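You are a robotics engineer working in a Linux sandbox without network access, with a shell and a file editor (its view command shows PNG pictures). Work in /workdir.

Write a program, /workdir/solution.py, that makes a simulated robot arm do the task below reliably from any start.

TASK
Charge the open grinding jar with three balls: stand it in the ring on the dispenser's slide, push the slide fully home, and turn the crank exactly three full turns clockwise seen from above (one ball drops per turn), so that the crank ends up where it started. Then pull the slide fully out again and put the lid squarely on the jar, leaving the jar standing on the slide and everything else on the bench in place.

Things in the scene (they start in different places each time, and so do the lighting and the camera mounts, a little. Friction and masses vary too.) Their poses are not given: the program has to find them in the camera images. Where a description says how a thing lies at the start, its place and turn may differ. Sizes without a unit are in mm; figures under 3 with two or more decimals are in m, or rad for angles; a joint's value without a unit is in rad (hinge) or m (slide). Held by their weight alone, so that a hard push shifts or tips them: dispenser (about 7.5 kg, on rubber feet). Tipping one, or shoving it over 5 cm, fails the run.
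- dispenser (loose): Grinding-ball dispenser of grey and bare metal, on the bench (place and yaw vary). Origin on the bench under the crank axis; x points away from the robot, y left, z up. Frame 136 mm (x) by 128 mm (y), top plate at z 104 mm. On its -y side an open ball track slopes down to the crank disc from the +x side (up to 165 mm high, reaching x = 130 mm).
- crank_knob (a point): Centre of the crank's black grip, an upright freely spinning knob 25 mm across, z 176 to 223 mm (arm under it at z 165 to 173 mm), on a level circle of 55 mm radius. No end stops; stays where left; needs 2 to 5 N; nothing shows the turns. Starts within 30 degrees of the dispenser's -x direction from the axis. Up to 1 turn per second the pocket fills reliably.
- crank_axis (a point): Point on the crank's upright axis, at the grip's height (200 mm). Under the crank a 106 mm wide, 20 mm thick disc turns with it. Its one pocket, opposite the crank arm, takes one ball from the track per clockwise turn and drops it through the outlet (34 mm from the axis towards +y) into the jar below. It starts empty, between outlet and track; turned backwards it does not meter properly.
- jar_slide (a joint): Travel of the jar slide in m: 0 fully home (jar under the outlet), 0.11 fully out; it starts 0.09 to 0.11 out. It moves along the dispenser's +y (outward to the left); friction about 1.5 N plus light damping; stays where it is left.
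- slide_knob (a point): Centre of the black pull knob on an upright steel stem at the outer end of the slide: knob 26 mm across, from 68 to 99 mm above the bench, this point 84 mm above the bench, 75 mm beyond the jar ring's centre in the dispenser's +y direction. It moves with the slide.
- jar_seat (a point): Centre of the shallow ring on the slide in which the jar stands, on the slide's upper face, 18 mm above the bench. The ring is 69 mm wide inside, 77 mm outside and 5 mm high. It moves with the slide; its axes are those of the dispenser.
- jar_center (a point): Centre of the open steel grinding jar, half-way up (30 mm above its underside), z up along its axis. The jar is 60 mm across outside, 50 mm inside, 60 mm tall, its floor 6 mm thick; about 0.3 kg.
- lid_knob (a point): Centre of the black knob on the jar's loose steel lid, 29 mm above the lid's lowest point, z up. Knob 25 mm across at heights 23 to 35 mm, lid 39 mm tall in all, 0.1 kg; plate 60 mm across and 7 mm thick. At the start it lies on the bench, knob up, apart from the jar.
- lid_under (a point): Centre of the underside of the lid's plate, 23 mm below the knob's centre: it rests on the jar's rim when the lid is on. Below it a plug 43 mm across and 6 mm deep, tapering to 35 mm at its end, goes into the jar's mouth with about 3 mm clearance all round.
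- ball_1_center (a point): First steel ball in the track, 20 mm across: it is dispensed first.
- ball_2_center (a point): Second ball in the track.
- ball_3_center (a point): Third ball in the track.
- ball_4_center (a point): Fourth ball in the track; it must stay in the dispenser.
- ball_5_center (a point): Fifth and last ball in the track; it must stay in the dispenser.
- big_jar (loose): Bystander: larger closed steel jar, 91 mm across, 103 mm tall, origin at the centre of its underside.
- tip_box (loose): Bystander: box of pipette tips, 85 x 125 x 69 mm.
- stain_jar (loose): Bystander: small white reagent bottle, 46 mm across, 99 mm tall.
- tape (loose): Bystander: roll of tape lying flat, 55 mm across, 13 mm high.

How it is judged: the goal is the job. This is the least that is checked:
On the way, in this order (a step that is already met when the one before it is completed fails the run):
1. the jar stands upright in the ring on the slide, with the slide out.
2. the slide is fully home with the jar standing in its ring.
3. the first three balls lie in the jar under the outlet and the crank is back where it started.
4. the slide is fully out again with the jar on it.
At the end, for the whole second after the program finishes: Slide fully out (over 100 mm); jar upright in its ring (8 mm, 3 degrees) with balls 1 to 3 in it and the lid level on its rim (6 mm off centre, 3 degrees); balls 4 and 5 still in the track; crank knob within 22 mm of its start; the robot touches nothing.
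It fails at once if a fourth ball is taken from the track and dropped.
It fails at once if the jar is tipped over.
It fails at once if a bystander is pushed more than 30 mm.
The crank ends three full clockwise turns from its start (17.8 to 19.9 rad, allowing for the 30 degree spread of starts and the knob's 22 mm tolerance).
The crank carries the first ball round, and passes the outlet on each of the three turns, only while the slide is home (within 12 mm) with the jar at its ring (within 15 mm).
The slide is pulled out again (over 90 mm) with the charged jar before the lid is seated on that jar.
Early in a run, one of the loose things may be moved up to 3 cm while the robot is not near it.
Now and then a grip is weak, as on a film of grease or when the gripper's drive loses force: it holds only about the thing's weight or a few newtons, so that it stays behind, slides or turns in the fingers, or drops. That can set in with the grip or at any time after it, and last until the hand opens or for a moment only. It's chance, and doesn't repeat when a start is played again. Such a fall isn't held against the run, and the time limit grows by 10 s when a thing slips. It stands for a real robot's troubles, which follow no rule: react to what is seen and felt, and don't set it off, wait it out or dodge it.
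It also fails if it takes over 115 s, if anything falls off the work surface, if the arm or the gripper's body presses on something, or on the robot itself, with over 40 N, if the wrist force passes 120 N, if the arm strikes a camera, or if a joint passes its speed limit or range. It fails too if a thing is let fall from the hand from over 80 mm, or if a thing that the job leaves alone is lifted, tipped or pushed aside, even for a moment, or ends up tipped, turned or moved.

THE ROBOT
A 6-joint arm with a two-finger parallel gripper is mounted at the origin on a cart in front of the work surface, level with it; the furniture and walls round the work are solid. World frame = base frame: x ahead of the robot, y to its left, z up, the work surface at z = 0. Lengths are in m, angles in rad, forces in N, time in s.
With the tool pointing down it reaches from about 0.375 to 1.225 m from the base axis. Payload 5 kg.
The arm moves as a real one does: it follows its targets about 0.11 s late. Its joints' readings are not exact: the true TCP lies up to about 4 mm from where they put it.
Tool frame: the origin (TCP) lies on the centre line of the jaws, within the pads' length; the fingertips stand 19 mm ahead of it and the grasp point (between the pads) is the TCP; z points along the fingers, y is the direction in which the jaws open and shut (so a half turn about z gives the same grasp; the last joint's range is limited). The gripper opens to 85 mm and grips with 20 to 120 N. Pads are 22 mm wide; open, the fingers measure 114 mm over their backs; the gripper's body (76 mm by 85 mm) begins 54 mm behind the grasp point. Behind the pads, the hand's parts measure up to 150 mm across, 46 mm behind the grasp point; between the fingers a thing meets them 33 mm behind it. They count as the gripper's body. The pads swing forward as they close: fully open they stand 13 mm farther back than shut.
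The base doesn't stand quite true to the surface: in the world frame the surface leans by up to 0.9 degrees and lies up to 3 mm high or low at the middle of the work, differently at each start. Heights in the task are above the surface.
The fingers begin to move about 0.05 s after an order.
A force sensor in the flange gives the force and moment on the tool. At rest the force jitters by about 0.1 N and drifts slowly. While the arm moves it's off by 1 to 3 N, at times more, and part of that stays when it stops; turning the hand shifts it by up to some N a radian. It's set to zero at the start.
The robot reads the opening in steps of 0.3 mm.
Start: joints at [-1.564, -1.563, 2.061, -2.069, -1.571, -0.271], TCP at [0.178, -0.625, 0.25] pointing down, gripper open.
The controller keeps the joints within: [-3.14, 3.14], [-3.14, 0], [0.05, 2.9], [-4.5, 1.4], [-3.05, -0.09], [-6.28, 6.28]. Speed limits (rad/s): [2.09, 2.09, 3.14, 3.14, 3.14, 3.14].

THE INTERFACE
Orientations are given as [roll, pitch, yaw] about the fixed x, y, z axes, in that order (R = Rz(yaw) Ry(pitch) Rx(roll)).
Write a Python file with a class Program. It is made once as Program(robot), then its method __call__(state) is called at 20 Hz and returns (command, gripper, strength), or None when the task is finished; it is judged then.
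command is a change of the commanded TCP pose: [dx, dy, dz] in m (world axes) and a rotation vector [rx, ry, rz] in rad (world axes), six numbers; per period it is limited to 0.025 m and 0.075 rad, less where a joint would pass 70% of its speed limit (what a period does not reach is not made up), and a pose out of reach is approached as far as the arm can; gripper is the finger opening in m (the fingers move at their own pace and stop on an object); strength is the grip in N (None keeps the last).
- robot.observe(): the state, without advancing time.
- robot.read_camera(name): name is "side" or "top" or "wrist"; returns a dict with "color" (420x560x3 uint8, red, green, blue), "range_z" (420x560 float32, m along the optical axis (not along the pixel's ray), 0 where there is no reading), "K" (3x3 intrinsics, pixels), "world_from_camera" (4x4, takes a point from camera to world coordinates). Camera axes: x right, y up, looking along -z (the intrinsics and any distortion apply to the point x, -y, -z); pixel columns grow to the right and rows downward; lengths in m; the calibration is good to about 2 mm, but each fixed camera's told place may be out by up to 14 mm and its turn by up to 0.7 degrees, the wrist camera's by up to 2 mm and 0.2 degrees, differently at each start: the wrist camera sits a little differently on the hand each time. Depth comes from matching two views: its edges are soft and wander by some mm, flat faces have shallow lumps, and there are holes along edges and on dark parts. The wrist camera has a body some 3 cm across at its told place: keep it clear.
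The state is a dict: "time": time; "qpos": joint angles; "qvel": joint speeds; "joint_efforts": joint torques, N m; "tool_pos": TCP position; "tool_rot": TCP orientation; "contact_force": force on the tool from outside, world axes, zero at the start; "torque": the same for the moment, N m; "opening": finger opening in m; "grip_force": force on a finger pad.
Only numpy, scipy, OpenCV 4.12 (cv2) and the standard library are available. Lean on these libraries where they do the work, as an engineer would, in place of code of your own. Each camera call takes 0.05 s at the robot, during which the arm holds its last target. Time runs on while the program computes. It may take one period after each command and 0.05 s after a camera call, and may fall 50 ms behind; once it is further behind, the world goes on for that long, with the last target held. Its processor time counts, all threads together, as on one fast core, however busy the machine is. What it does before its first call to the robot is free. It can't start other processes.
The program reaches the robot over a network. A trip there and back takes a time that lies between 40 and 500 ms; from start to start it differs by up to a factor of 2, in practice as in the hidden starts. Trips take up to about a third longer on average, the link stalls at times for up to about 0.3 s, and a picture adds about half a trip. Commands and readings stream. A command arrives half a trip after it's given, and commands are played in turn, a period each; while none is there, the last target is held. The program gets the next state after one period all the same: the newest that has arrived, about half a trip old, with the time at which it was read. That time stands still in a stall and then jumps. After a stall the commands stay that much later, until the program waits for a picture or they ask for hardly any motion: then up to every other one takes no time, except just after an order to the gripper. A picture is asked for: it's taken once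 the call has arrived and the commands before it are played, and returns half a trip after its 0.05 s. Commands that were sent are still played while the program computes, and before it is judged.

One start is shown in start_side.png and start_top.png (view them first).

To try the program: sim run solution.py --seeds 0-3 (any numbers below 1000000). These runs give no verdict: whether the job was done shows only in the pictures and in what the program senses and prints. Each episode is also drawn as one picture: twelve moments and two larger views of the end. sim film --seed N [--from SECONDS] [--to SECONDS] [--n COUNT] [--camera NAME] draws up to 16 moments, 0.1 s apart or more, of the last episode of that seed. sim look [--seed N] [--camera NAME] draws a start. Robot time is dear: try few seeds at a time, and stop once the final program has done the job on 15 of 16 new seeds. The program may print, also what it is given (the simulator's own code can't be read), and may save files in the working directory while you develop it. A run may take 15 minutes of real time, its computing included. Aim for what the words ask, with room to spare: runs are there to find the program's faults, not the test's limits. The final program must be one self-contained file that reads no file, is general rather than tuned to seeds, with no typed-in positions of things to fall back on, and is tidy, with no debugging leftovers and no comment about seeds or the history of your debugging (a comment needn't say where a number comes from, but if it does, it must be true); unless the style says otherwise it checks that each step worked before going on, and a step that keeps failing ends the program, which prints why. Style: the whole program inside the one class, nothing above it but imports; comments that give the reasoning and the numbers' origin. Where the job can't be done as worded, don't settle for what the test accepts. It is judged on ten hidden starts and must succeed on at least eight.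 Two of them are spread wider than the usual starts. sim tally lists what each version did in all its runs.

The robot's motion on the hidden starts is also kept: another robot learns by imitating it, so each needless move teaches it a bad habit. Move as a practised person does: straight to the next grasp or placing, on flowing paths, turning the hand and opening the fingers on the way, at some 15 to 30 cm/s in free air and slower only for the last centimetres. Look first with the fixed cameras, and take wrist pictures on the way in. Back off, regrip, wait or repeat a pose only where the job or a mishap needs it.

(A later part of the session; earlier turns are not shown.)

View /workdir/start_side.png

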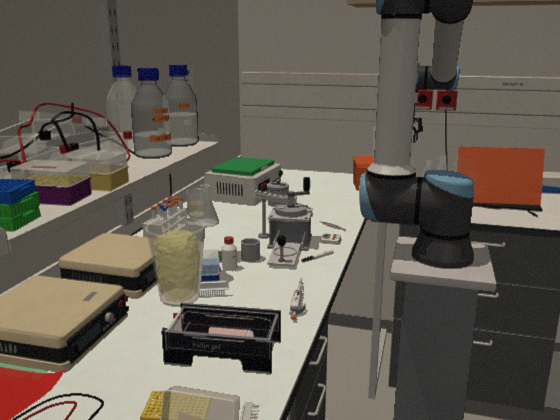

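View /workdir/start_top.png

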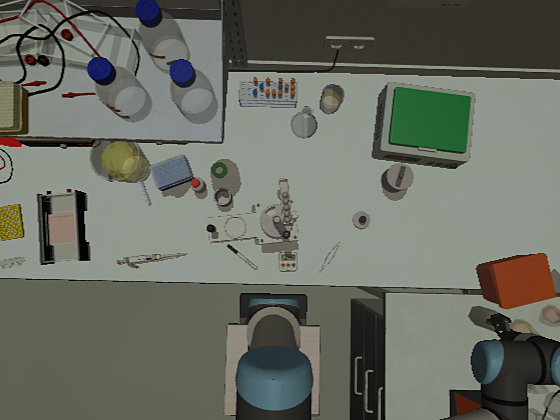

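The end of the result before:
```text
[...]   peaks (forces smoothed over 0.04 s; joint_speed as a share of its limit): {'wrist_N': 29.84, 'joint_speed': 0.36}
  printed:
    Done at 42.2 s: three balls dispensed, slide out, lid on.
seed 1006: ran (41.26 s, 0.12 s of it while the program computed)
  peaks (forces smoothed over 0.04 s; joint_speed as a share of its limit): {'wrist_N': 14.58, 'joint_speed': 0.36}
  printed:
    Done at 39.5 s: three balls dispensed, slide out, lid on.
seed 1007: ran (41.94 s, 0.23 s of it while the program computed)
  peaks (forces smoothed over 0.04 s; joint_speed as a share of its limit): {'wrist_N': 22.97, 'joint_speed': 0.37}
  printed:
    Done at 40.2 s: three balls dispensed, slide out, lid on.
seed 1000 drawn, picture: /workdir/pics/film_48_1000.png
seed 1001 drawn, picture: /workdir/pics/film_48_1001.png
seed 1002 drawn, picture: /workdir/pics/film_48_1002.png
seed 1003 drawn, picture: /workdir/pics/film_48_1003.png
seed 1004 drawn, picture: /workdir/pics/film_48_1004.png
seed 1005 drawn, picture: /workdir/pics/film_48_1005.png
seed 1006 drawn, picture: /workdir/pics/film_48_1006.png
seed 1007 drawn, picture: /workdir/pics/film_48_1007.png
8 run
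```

```bash
cd /workdir; sim run solution.py --seeds 1008-1015 | grep -v drawn
python3 - <<'E'
import cv2,numpy as np,glob
T=[]
for s in range(1000,1016):
    im=cv2.imread(sorted(glob.glob(f'pics/film_*_{s}.png'))[-1]);b=im[675:]
    w=cv2.resize(b[:,:600],(240,180));t=cv2.resize(b[110:320,750:1080],(283,180));x=np.hstack([w,t]);cv2.putText(x,str(s),(4,175),0,.6,(0,0,255),2);T.append(x)
cv2.imwrite('a.png',np.vstack([np.hstack(T[i:i+4]) for i in range(0,16,4)]))
E
```

View /workdir/a.png

```text
seed 1008: ran (36.53 s, 0.31 s of it while the program computed)
  peaks (forces smoothed over 0.04 s; joint_speed as a share of its limit): {'wrist_N': 14.1, 'joint_speed': 0.38}
  printed:
    Done at 34.9 s: three balls dispensed, slide out, lid on.
seed 1009: ran (40.27 s, 0.23 s of it while the program computed)
  peaks (forces smoothed over 0.04 s; joint_speed as a share of its limit): {'wrist_N': 14.01, 'joint_speed': 0.25}
  printed:
    The lid has slipped from the fingers at 31.9 s.
    Done at 38.5 s: three balls dispensed, slide out, lid on.
seed 1010: ran (43.13 s, 0.21 s of it while the program computed)
  peaks (forces smoothed over 0.04 s; joint_speed as a share of its limit): {'wrist_N': 20.17, 'joint_speed': 0.52}
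  printed:
    Done at 41.4 s: three balls dispensed, slide out, lid on.
seed 1011: ran (39.92 s, 0.18 s of it while the program computed)
  peaks (forces smoothed over 0.04 s; joint_speed as a share of its limit): {'wrist_N': 14.28, 'joint_speed': 0.53}
  printed:
    The jar has slipped from the fingers at 5.5 s.
    Done at 38.2 s: three balls dispensed, slide out, lid on.
seed 1012: ran (40.28 s, 0.32 s of it while the program computed)
  peaks (forces smoothed over 0.04 s; joint_speed as a share of its limit): {'wrist_N': 19.55, 'joint_speed': 0.36}
  printed:
    Done at 38.6 s: three balls dispensed, slide out, lid on.
seed 1013: ran (47.3 s, 0.16 s of it while the program computed)
  peaks (forces smoothed over 0.04 s; joint_speed as a share of its limit): {'wrist_N': 18.91, 'joint_speed': 0.38}
  printed:
    The jar has slipped from the fingers at 8.7 s.
    Done at 45.4 s: three balls dispensed, slide out, lid on.
seed 1014: ran (38.78 s, 0.27 s of it while the program computed)
  peaks (forces smoothed over 0.04 s; joint_speed as a share of its limit): {'wrist_N': 23.18, 'joint_speed': 0.26}
  printed:
    Done at 36.8 s: three balls dispensed, slide out, lid on.
seed 1015: ran (39.52 s, 0.35 s of it while the program computed)
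  peaks (forces smoothed over 0.04 s; joint_speed as a share of its limit): {'wrist_N': 19.6, 'joint_speed': 0.3}
  printed:
    Done at 37.8 s: three balls dispensed, slide out, lid on.
8 run
```

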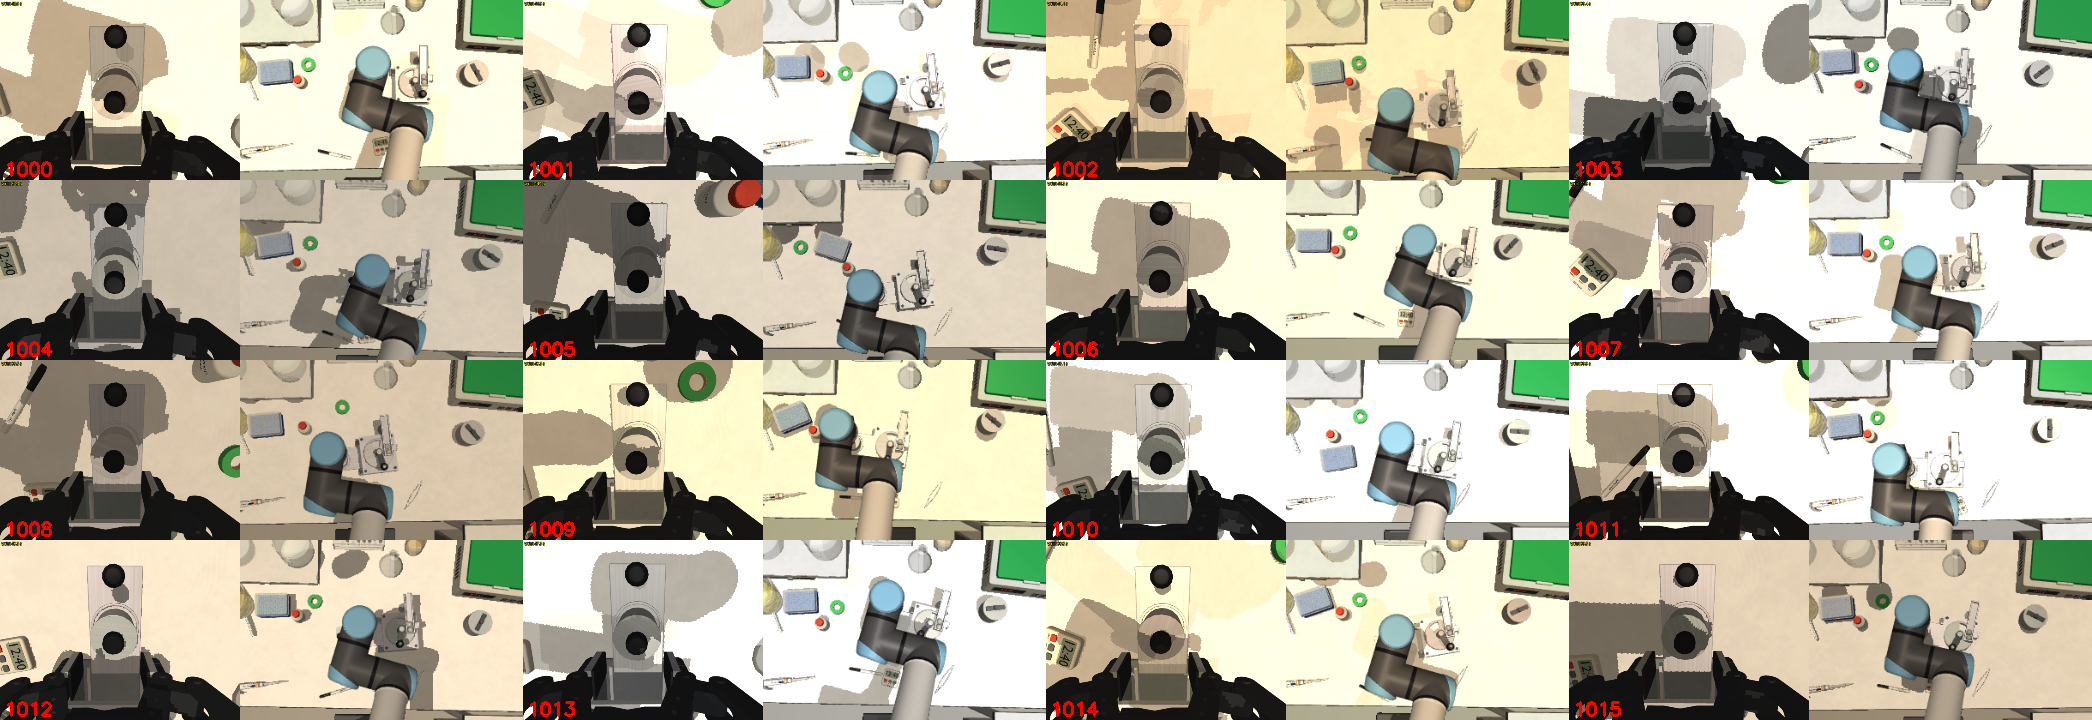

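```bash
cd /workdir; python3 - <<'E'
import cv2,numpy as np,subprocess
done=dict(zip(range(1000,1016),[40.0,40.1,42.2,37.5,35.7,42.2,39.5,40.2,34.9,38.5,41.4,38.2,38.6,45.4,36.8,37.8]))
def film(s,a,b,n,c):
    return cv2.imread(subprocess.run(f'sim film --seed {s} --from {a} --to {b} --n {n} --camera {c}',shell=True,capture_output=True,text=True).stdout.split()[-1])
A=[];D=[]
for s,t in done.items():
    im=film(s,t-1.75,t-1.45,4,'wrist');w=im.shape[1]//4;h=w*3//4
    x=cv2.resize(im[int(.2*h):int(.62*h),int(.33*w):int(.63*w)],(220,230),interpolation=cv2.INTER_CUBIC);x=cv2.normalize(x,None,0,255,cv2.NORM_MINMAX);cv2.putText(x,str(s),(3,15),0,.5,(0,0,255),2);A.append(x)
    im=film(s,6,t+1,2,'top');w=im.shape[1]//2 if im.shape[0]>300 else 300;h=w*3//4
    d=np.clip(128+im[:h,w:2*w].astype(int)-im[:h,:w],0,255).astype('u1');D.append(cv2.resize(d[int(.25*h):int(.72*h),int(.15*w):int(.8*w)],(440,240)))
cv2.imwrite('a.png',np.vstack([np.hstack(A[:8]),np.hstack(A[8:])]+[np.hstack(D[i:i+4]) for i in range(0,16,4)]))
cv2.imwrite('b.png',np.vstack([film(s,t-1.1,t+.3,8,'wrist') for s,t in((1009,31.9),(1011,5.5),(1013,8.7))]))
E
sim tally | tail -25
```

View /workdir/a.png

View /workdir/b.png

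```text
versions 1-2: 12 runs
version 3, ex1.py: 1 runs, on seeds 0; peak wrist force 3 N, highest fall 0 mm, largest shift of a thing to be left alone 0 mm
version 4, dev.py: 1 runs, on seeds 0; peak wrist force 27 N, highest fall 76 mm, largest shift of a thing to be left alone 0 mm
version 5, dev.py: 4 runs, on seeds 5,27-28,31; peak wrist force 21 N, highest fall 68 mm, largest shift of a thing to be left alone 0 mm
version 6, dev.py: 3 runs, on seeds 5,28,31; peak wrist force 28 N, highest fall 79 mm, largest shift of a thing to be left alone 0 mm
version 7, dev.py: 8 runs, on seeds 19-26; peak wrist force 21 N, highest fall 80 mm, largest shift of a thing to be left alone 0 mm
version 8, devf.py: 1 runs, on seeds 13; peak wrist force 12 N, highest fall 0 mm, largest shift of a thing to be left alone 0 mm
version 9, devf.py: 1 runs, on seeds 13; peak wrist force 29 N, highest fall 96 mm, largest shift of a thing to be left alone 0 mm
version 10, devf.py: 1 runs, on seeds 48; peak wrist force 31 N, highest fall 62 mm, largest shift of a thing to be left alone 0 mm
version 11, devf.py: 1 runs, on seeds 45; peak wrist force 13 N, highest fall 63 mm, largest shift of a thing to be left alone 0 mm
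version 12, dev.py: 4 runs, on seeds 19,88,117,128; peak wrist force 122 N, highest fall 81 mm, largest shift of a thing to be left alone 0 mm
version 13, dev.py: 3 runs, on seeds 31,88,128; peak wrist force 14 N, highest fall 80 mm, largest shift of a thing to be left alone 0 mm
version 14, solution.py as it stands: 16 runs, on seeds 1000-1015; peak wrist force 30 N, highest fall 80 mm, largest shift of a thing to be left alone 0 mm
```

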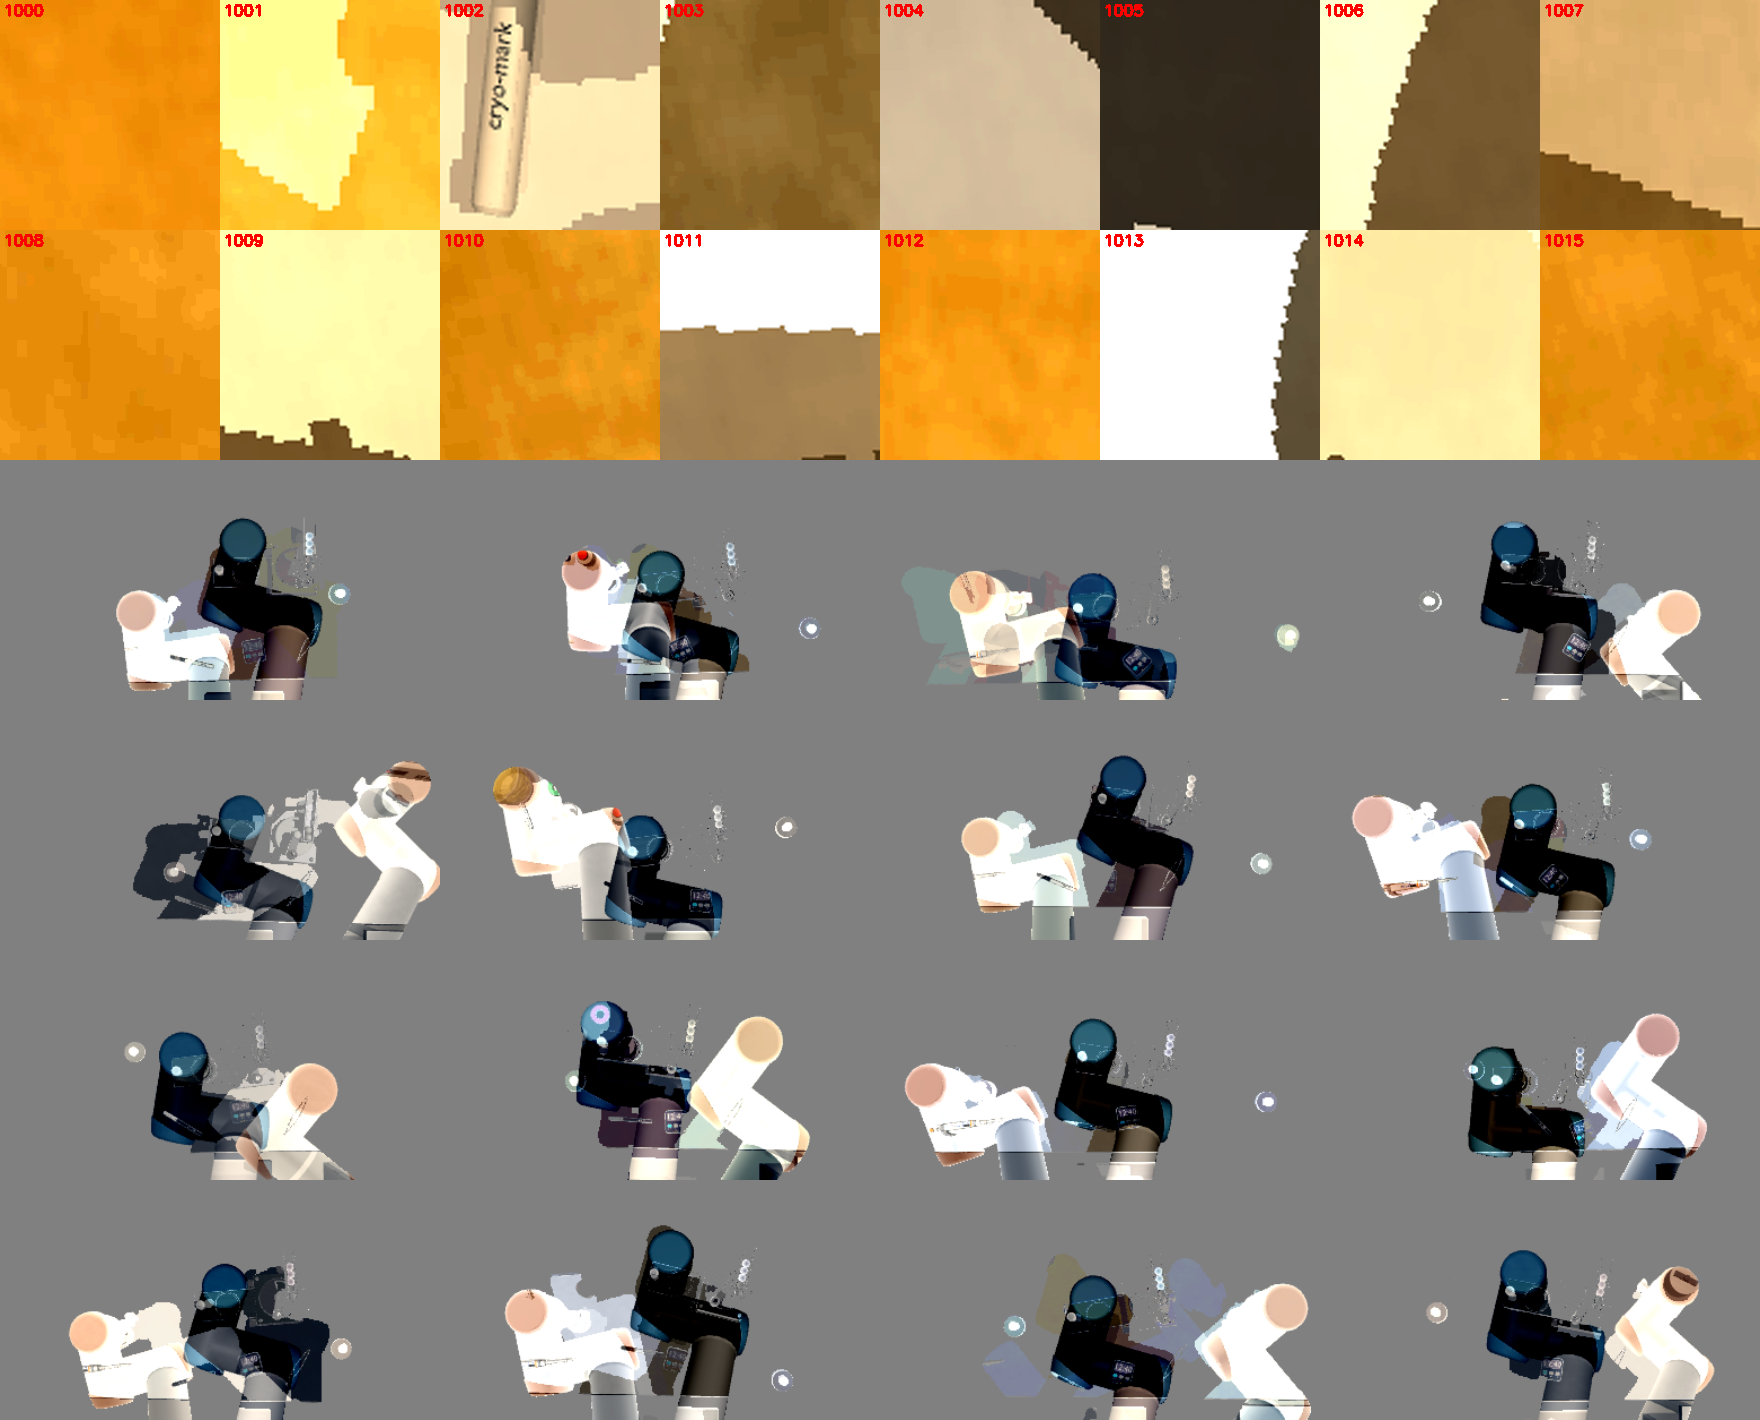

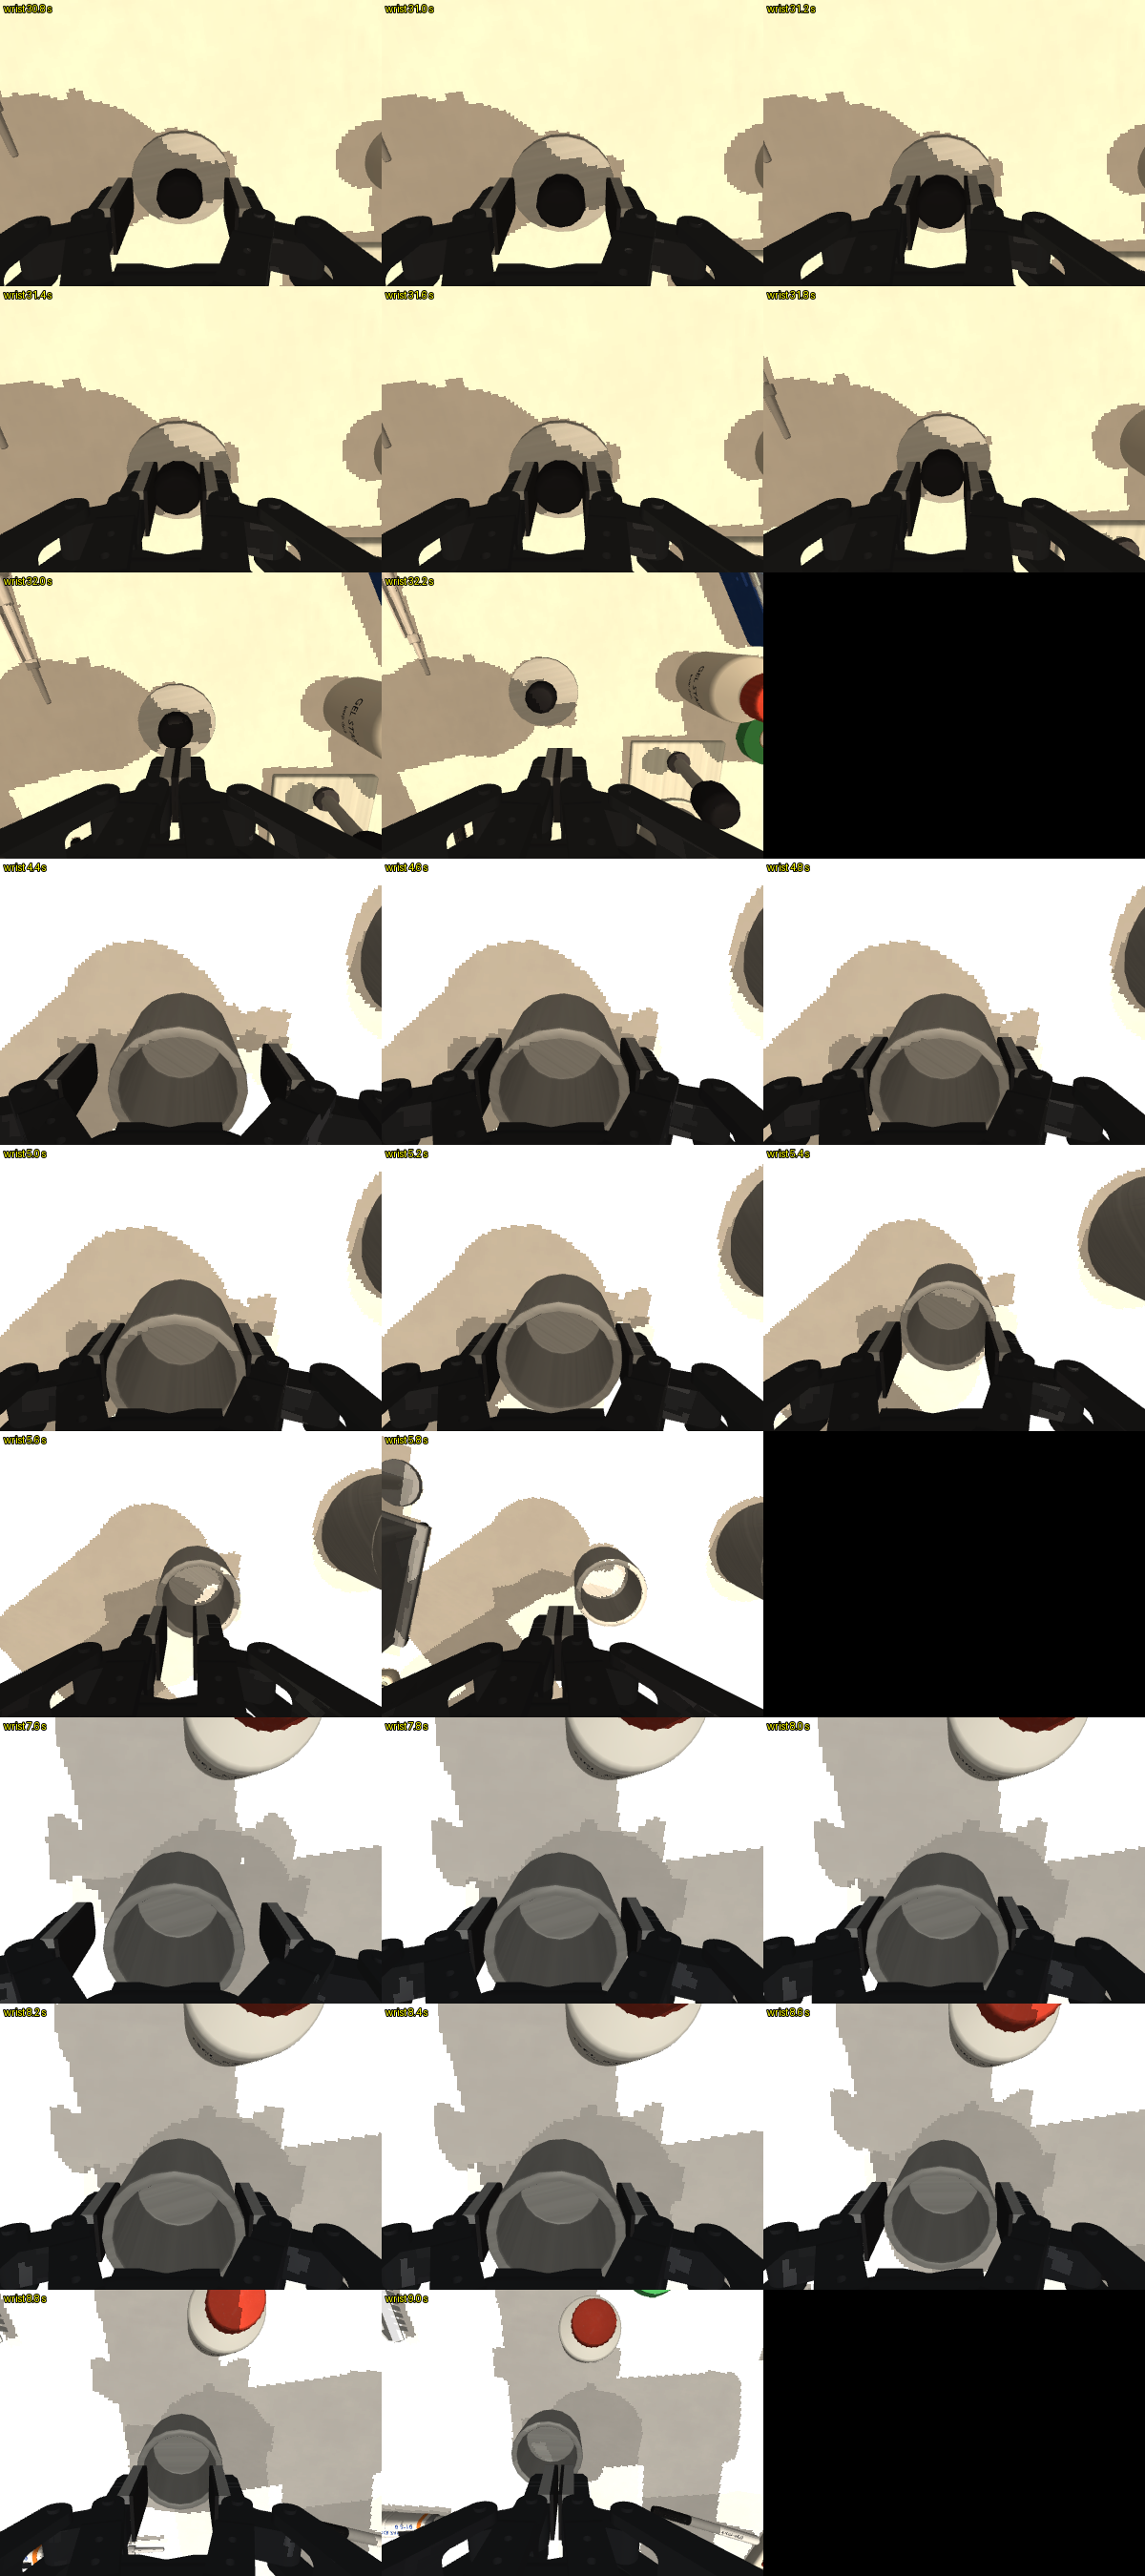

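```bash
cd /workdir; python3 - <<'E'
import cv2,numpy as np,subprocess
done=dict(zip(range(1000,1016),[40.0,40.1,42.2,37.5,35.7,42.2,39.5,40.2,34.9,38.5,41.4,38.2,38.6,45.4,36.8,37.8]))
A=[]
for s,t in done.items():
    im=cv2.imread(subprocess.run(f'sim film --seed {s} --from {t-1.6} --to {t-1.3} --n 4 --camera wrist',shell=True,capture_output=True,text=True).stdout.split()[-1]);w=im.shape[1]//2;h=w*3//4
    x=cv2.resize(im[int(.22*h):int(.62*h),int(.34*w):int(.63*w)],(220,230),interpolation=cv2.INTER_CUBIC);g=cv2.createCLAHE(4,(2,2)).apply(cv2.cvtColor(x,cv2.COLOR_BGR2GRAY));cv2.putText(g,str(s),(3,15),0,.5,255,2);A.append(g)
cv2.imwrite('a.png',np.vstack([np.hstack(A[:8]),np.hstack(A[8:])]))
E
mkdir -p dev && mv ed*.py t[0-9].py v[0-9].py util.py show.py grab.py ex1.* dev*.py go*.sh data logs looks dev/ ; rm -rf __pycache__ b.png; ls; grep -n -i -E "seed|debug|open\(" solution.py
```

View /workdir/a.png

```text
a.png
dev
pics
solution.py
start_side.png
start_top.png
```

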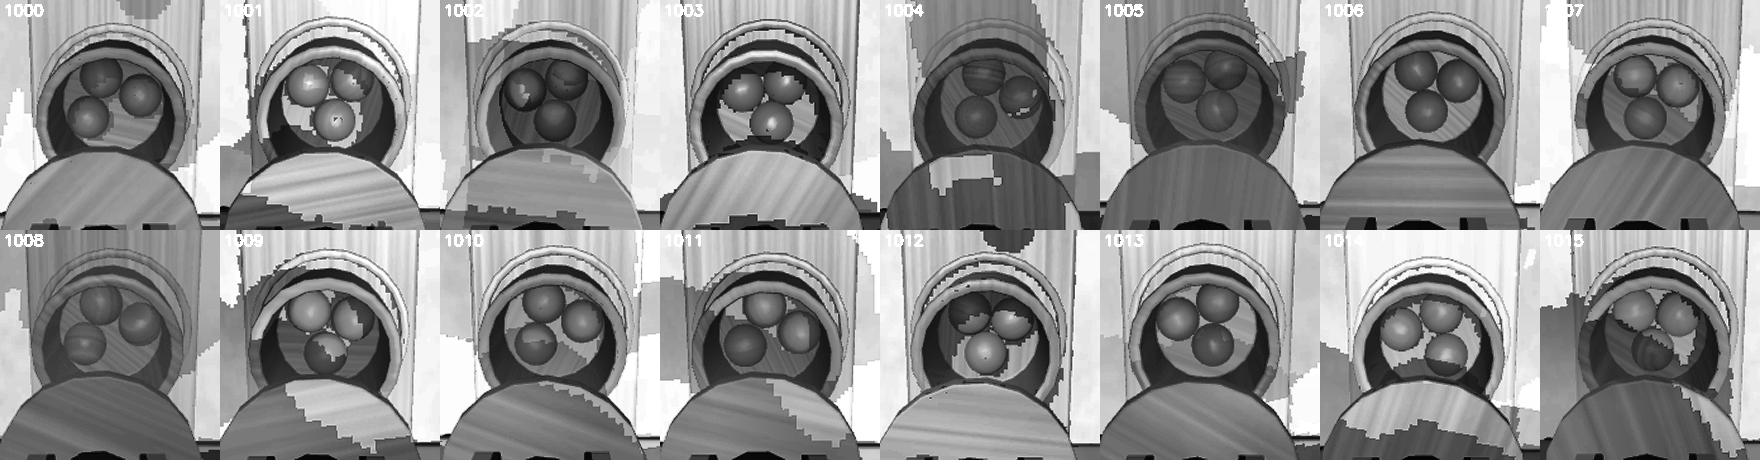

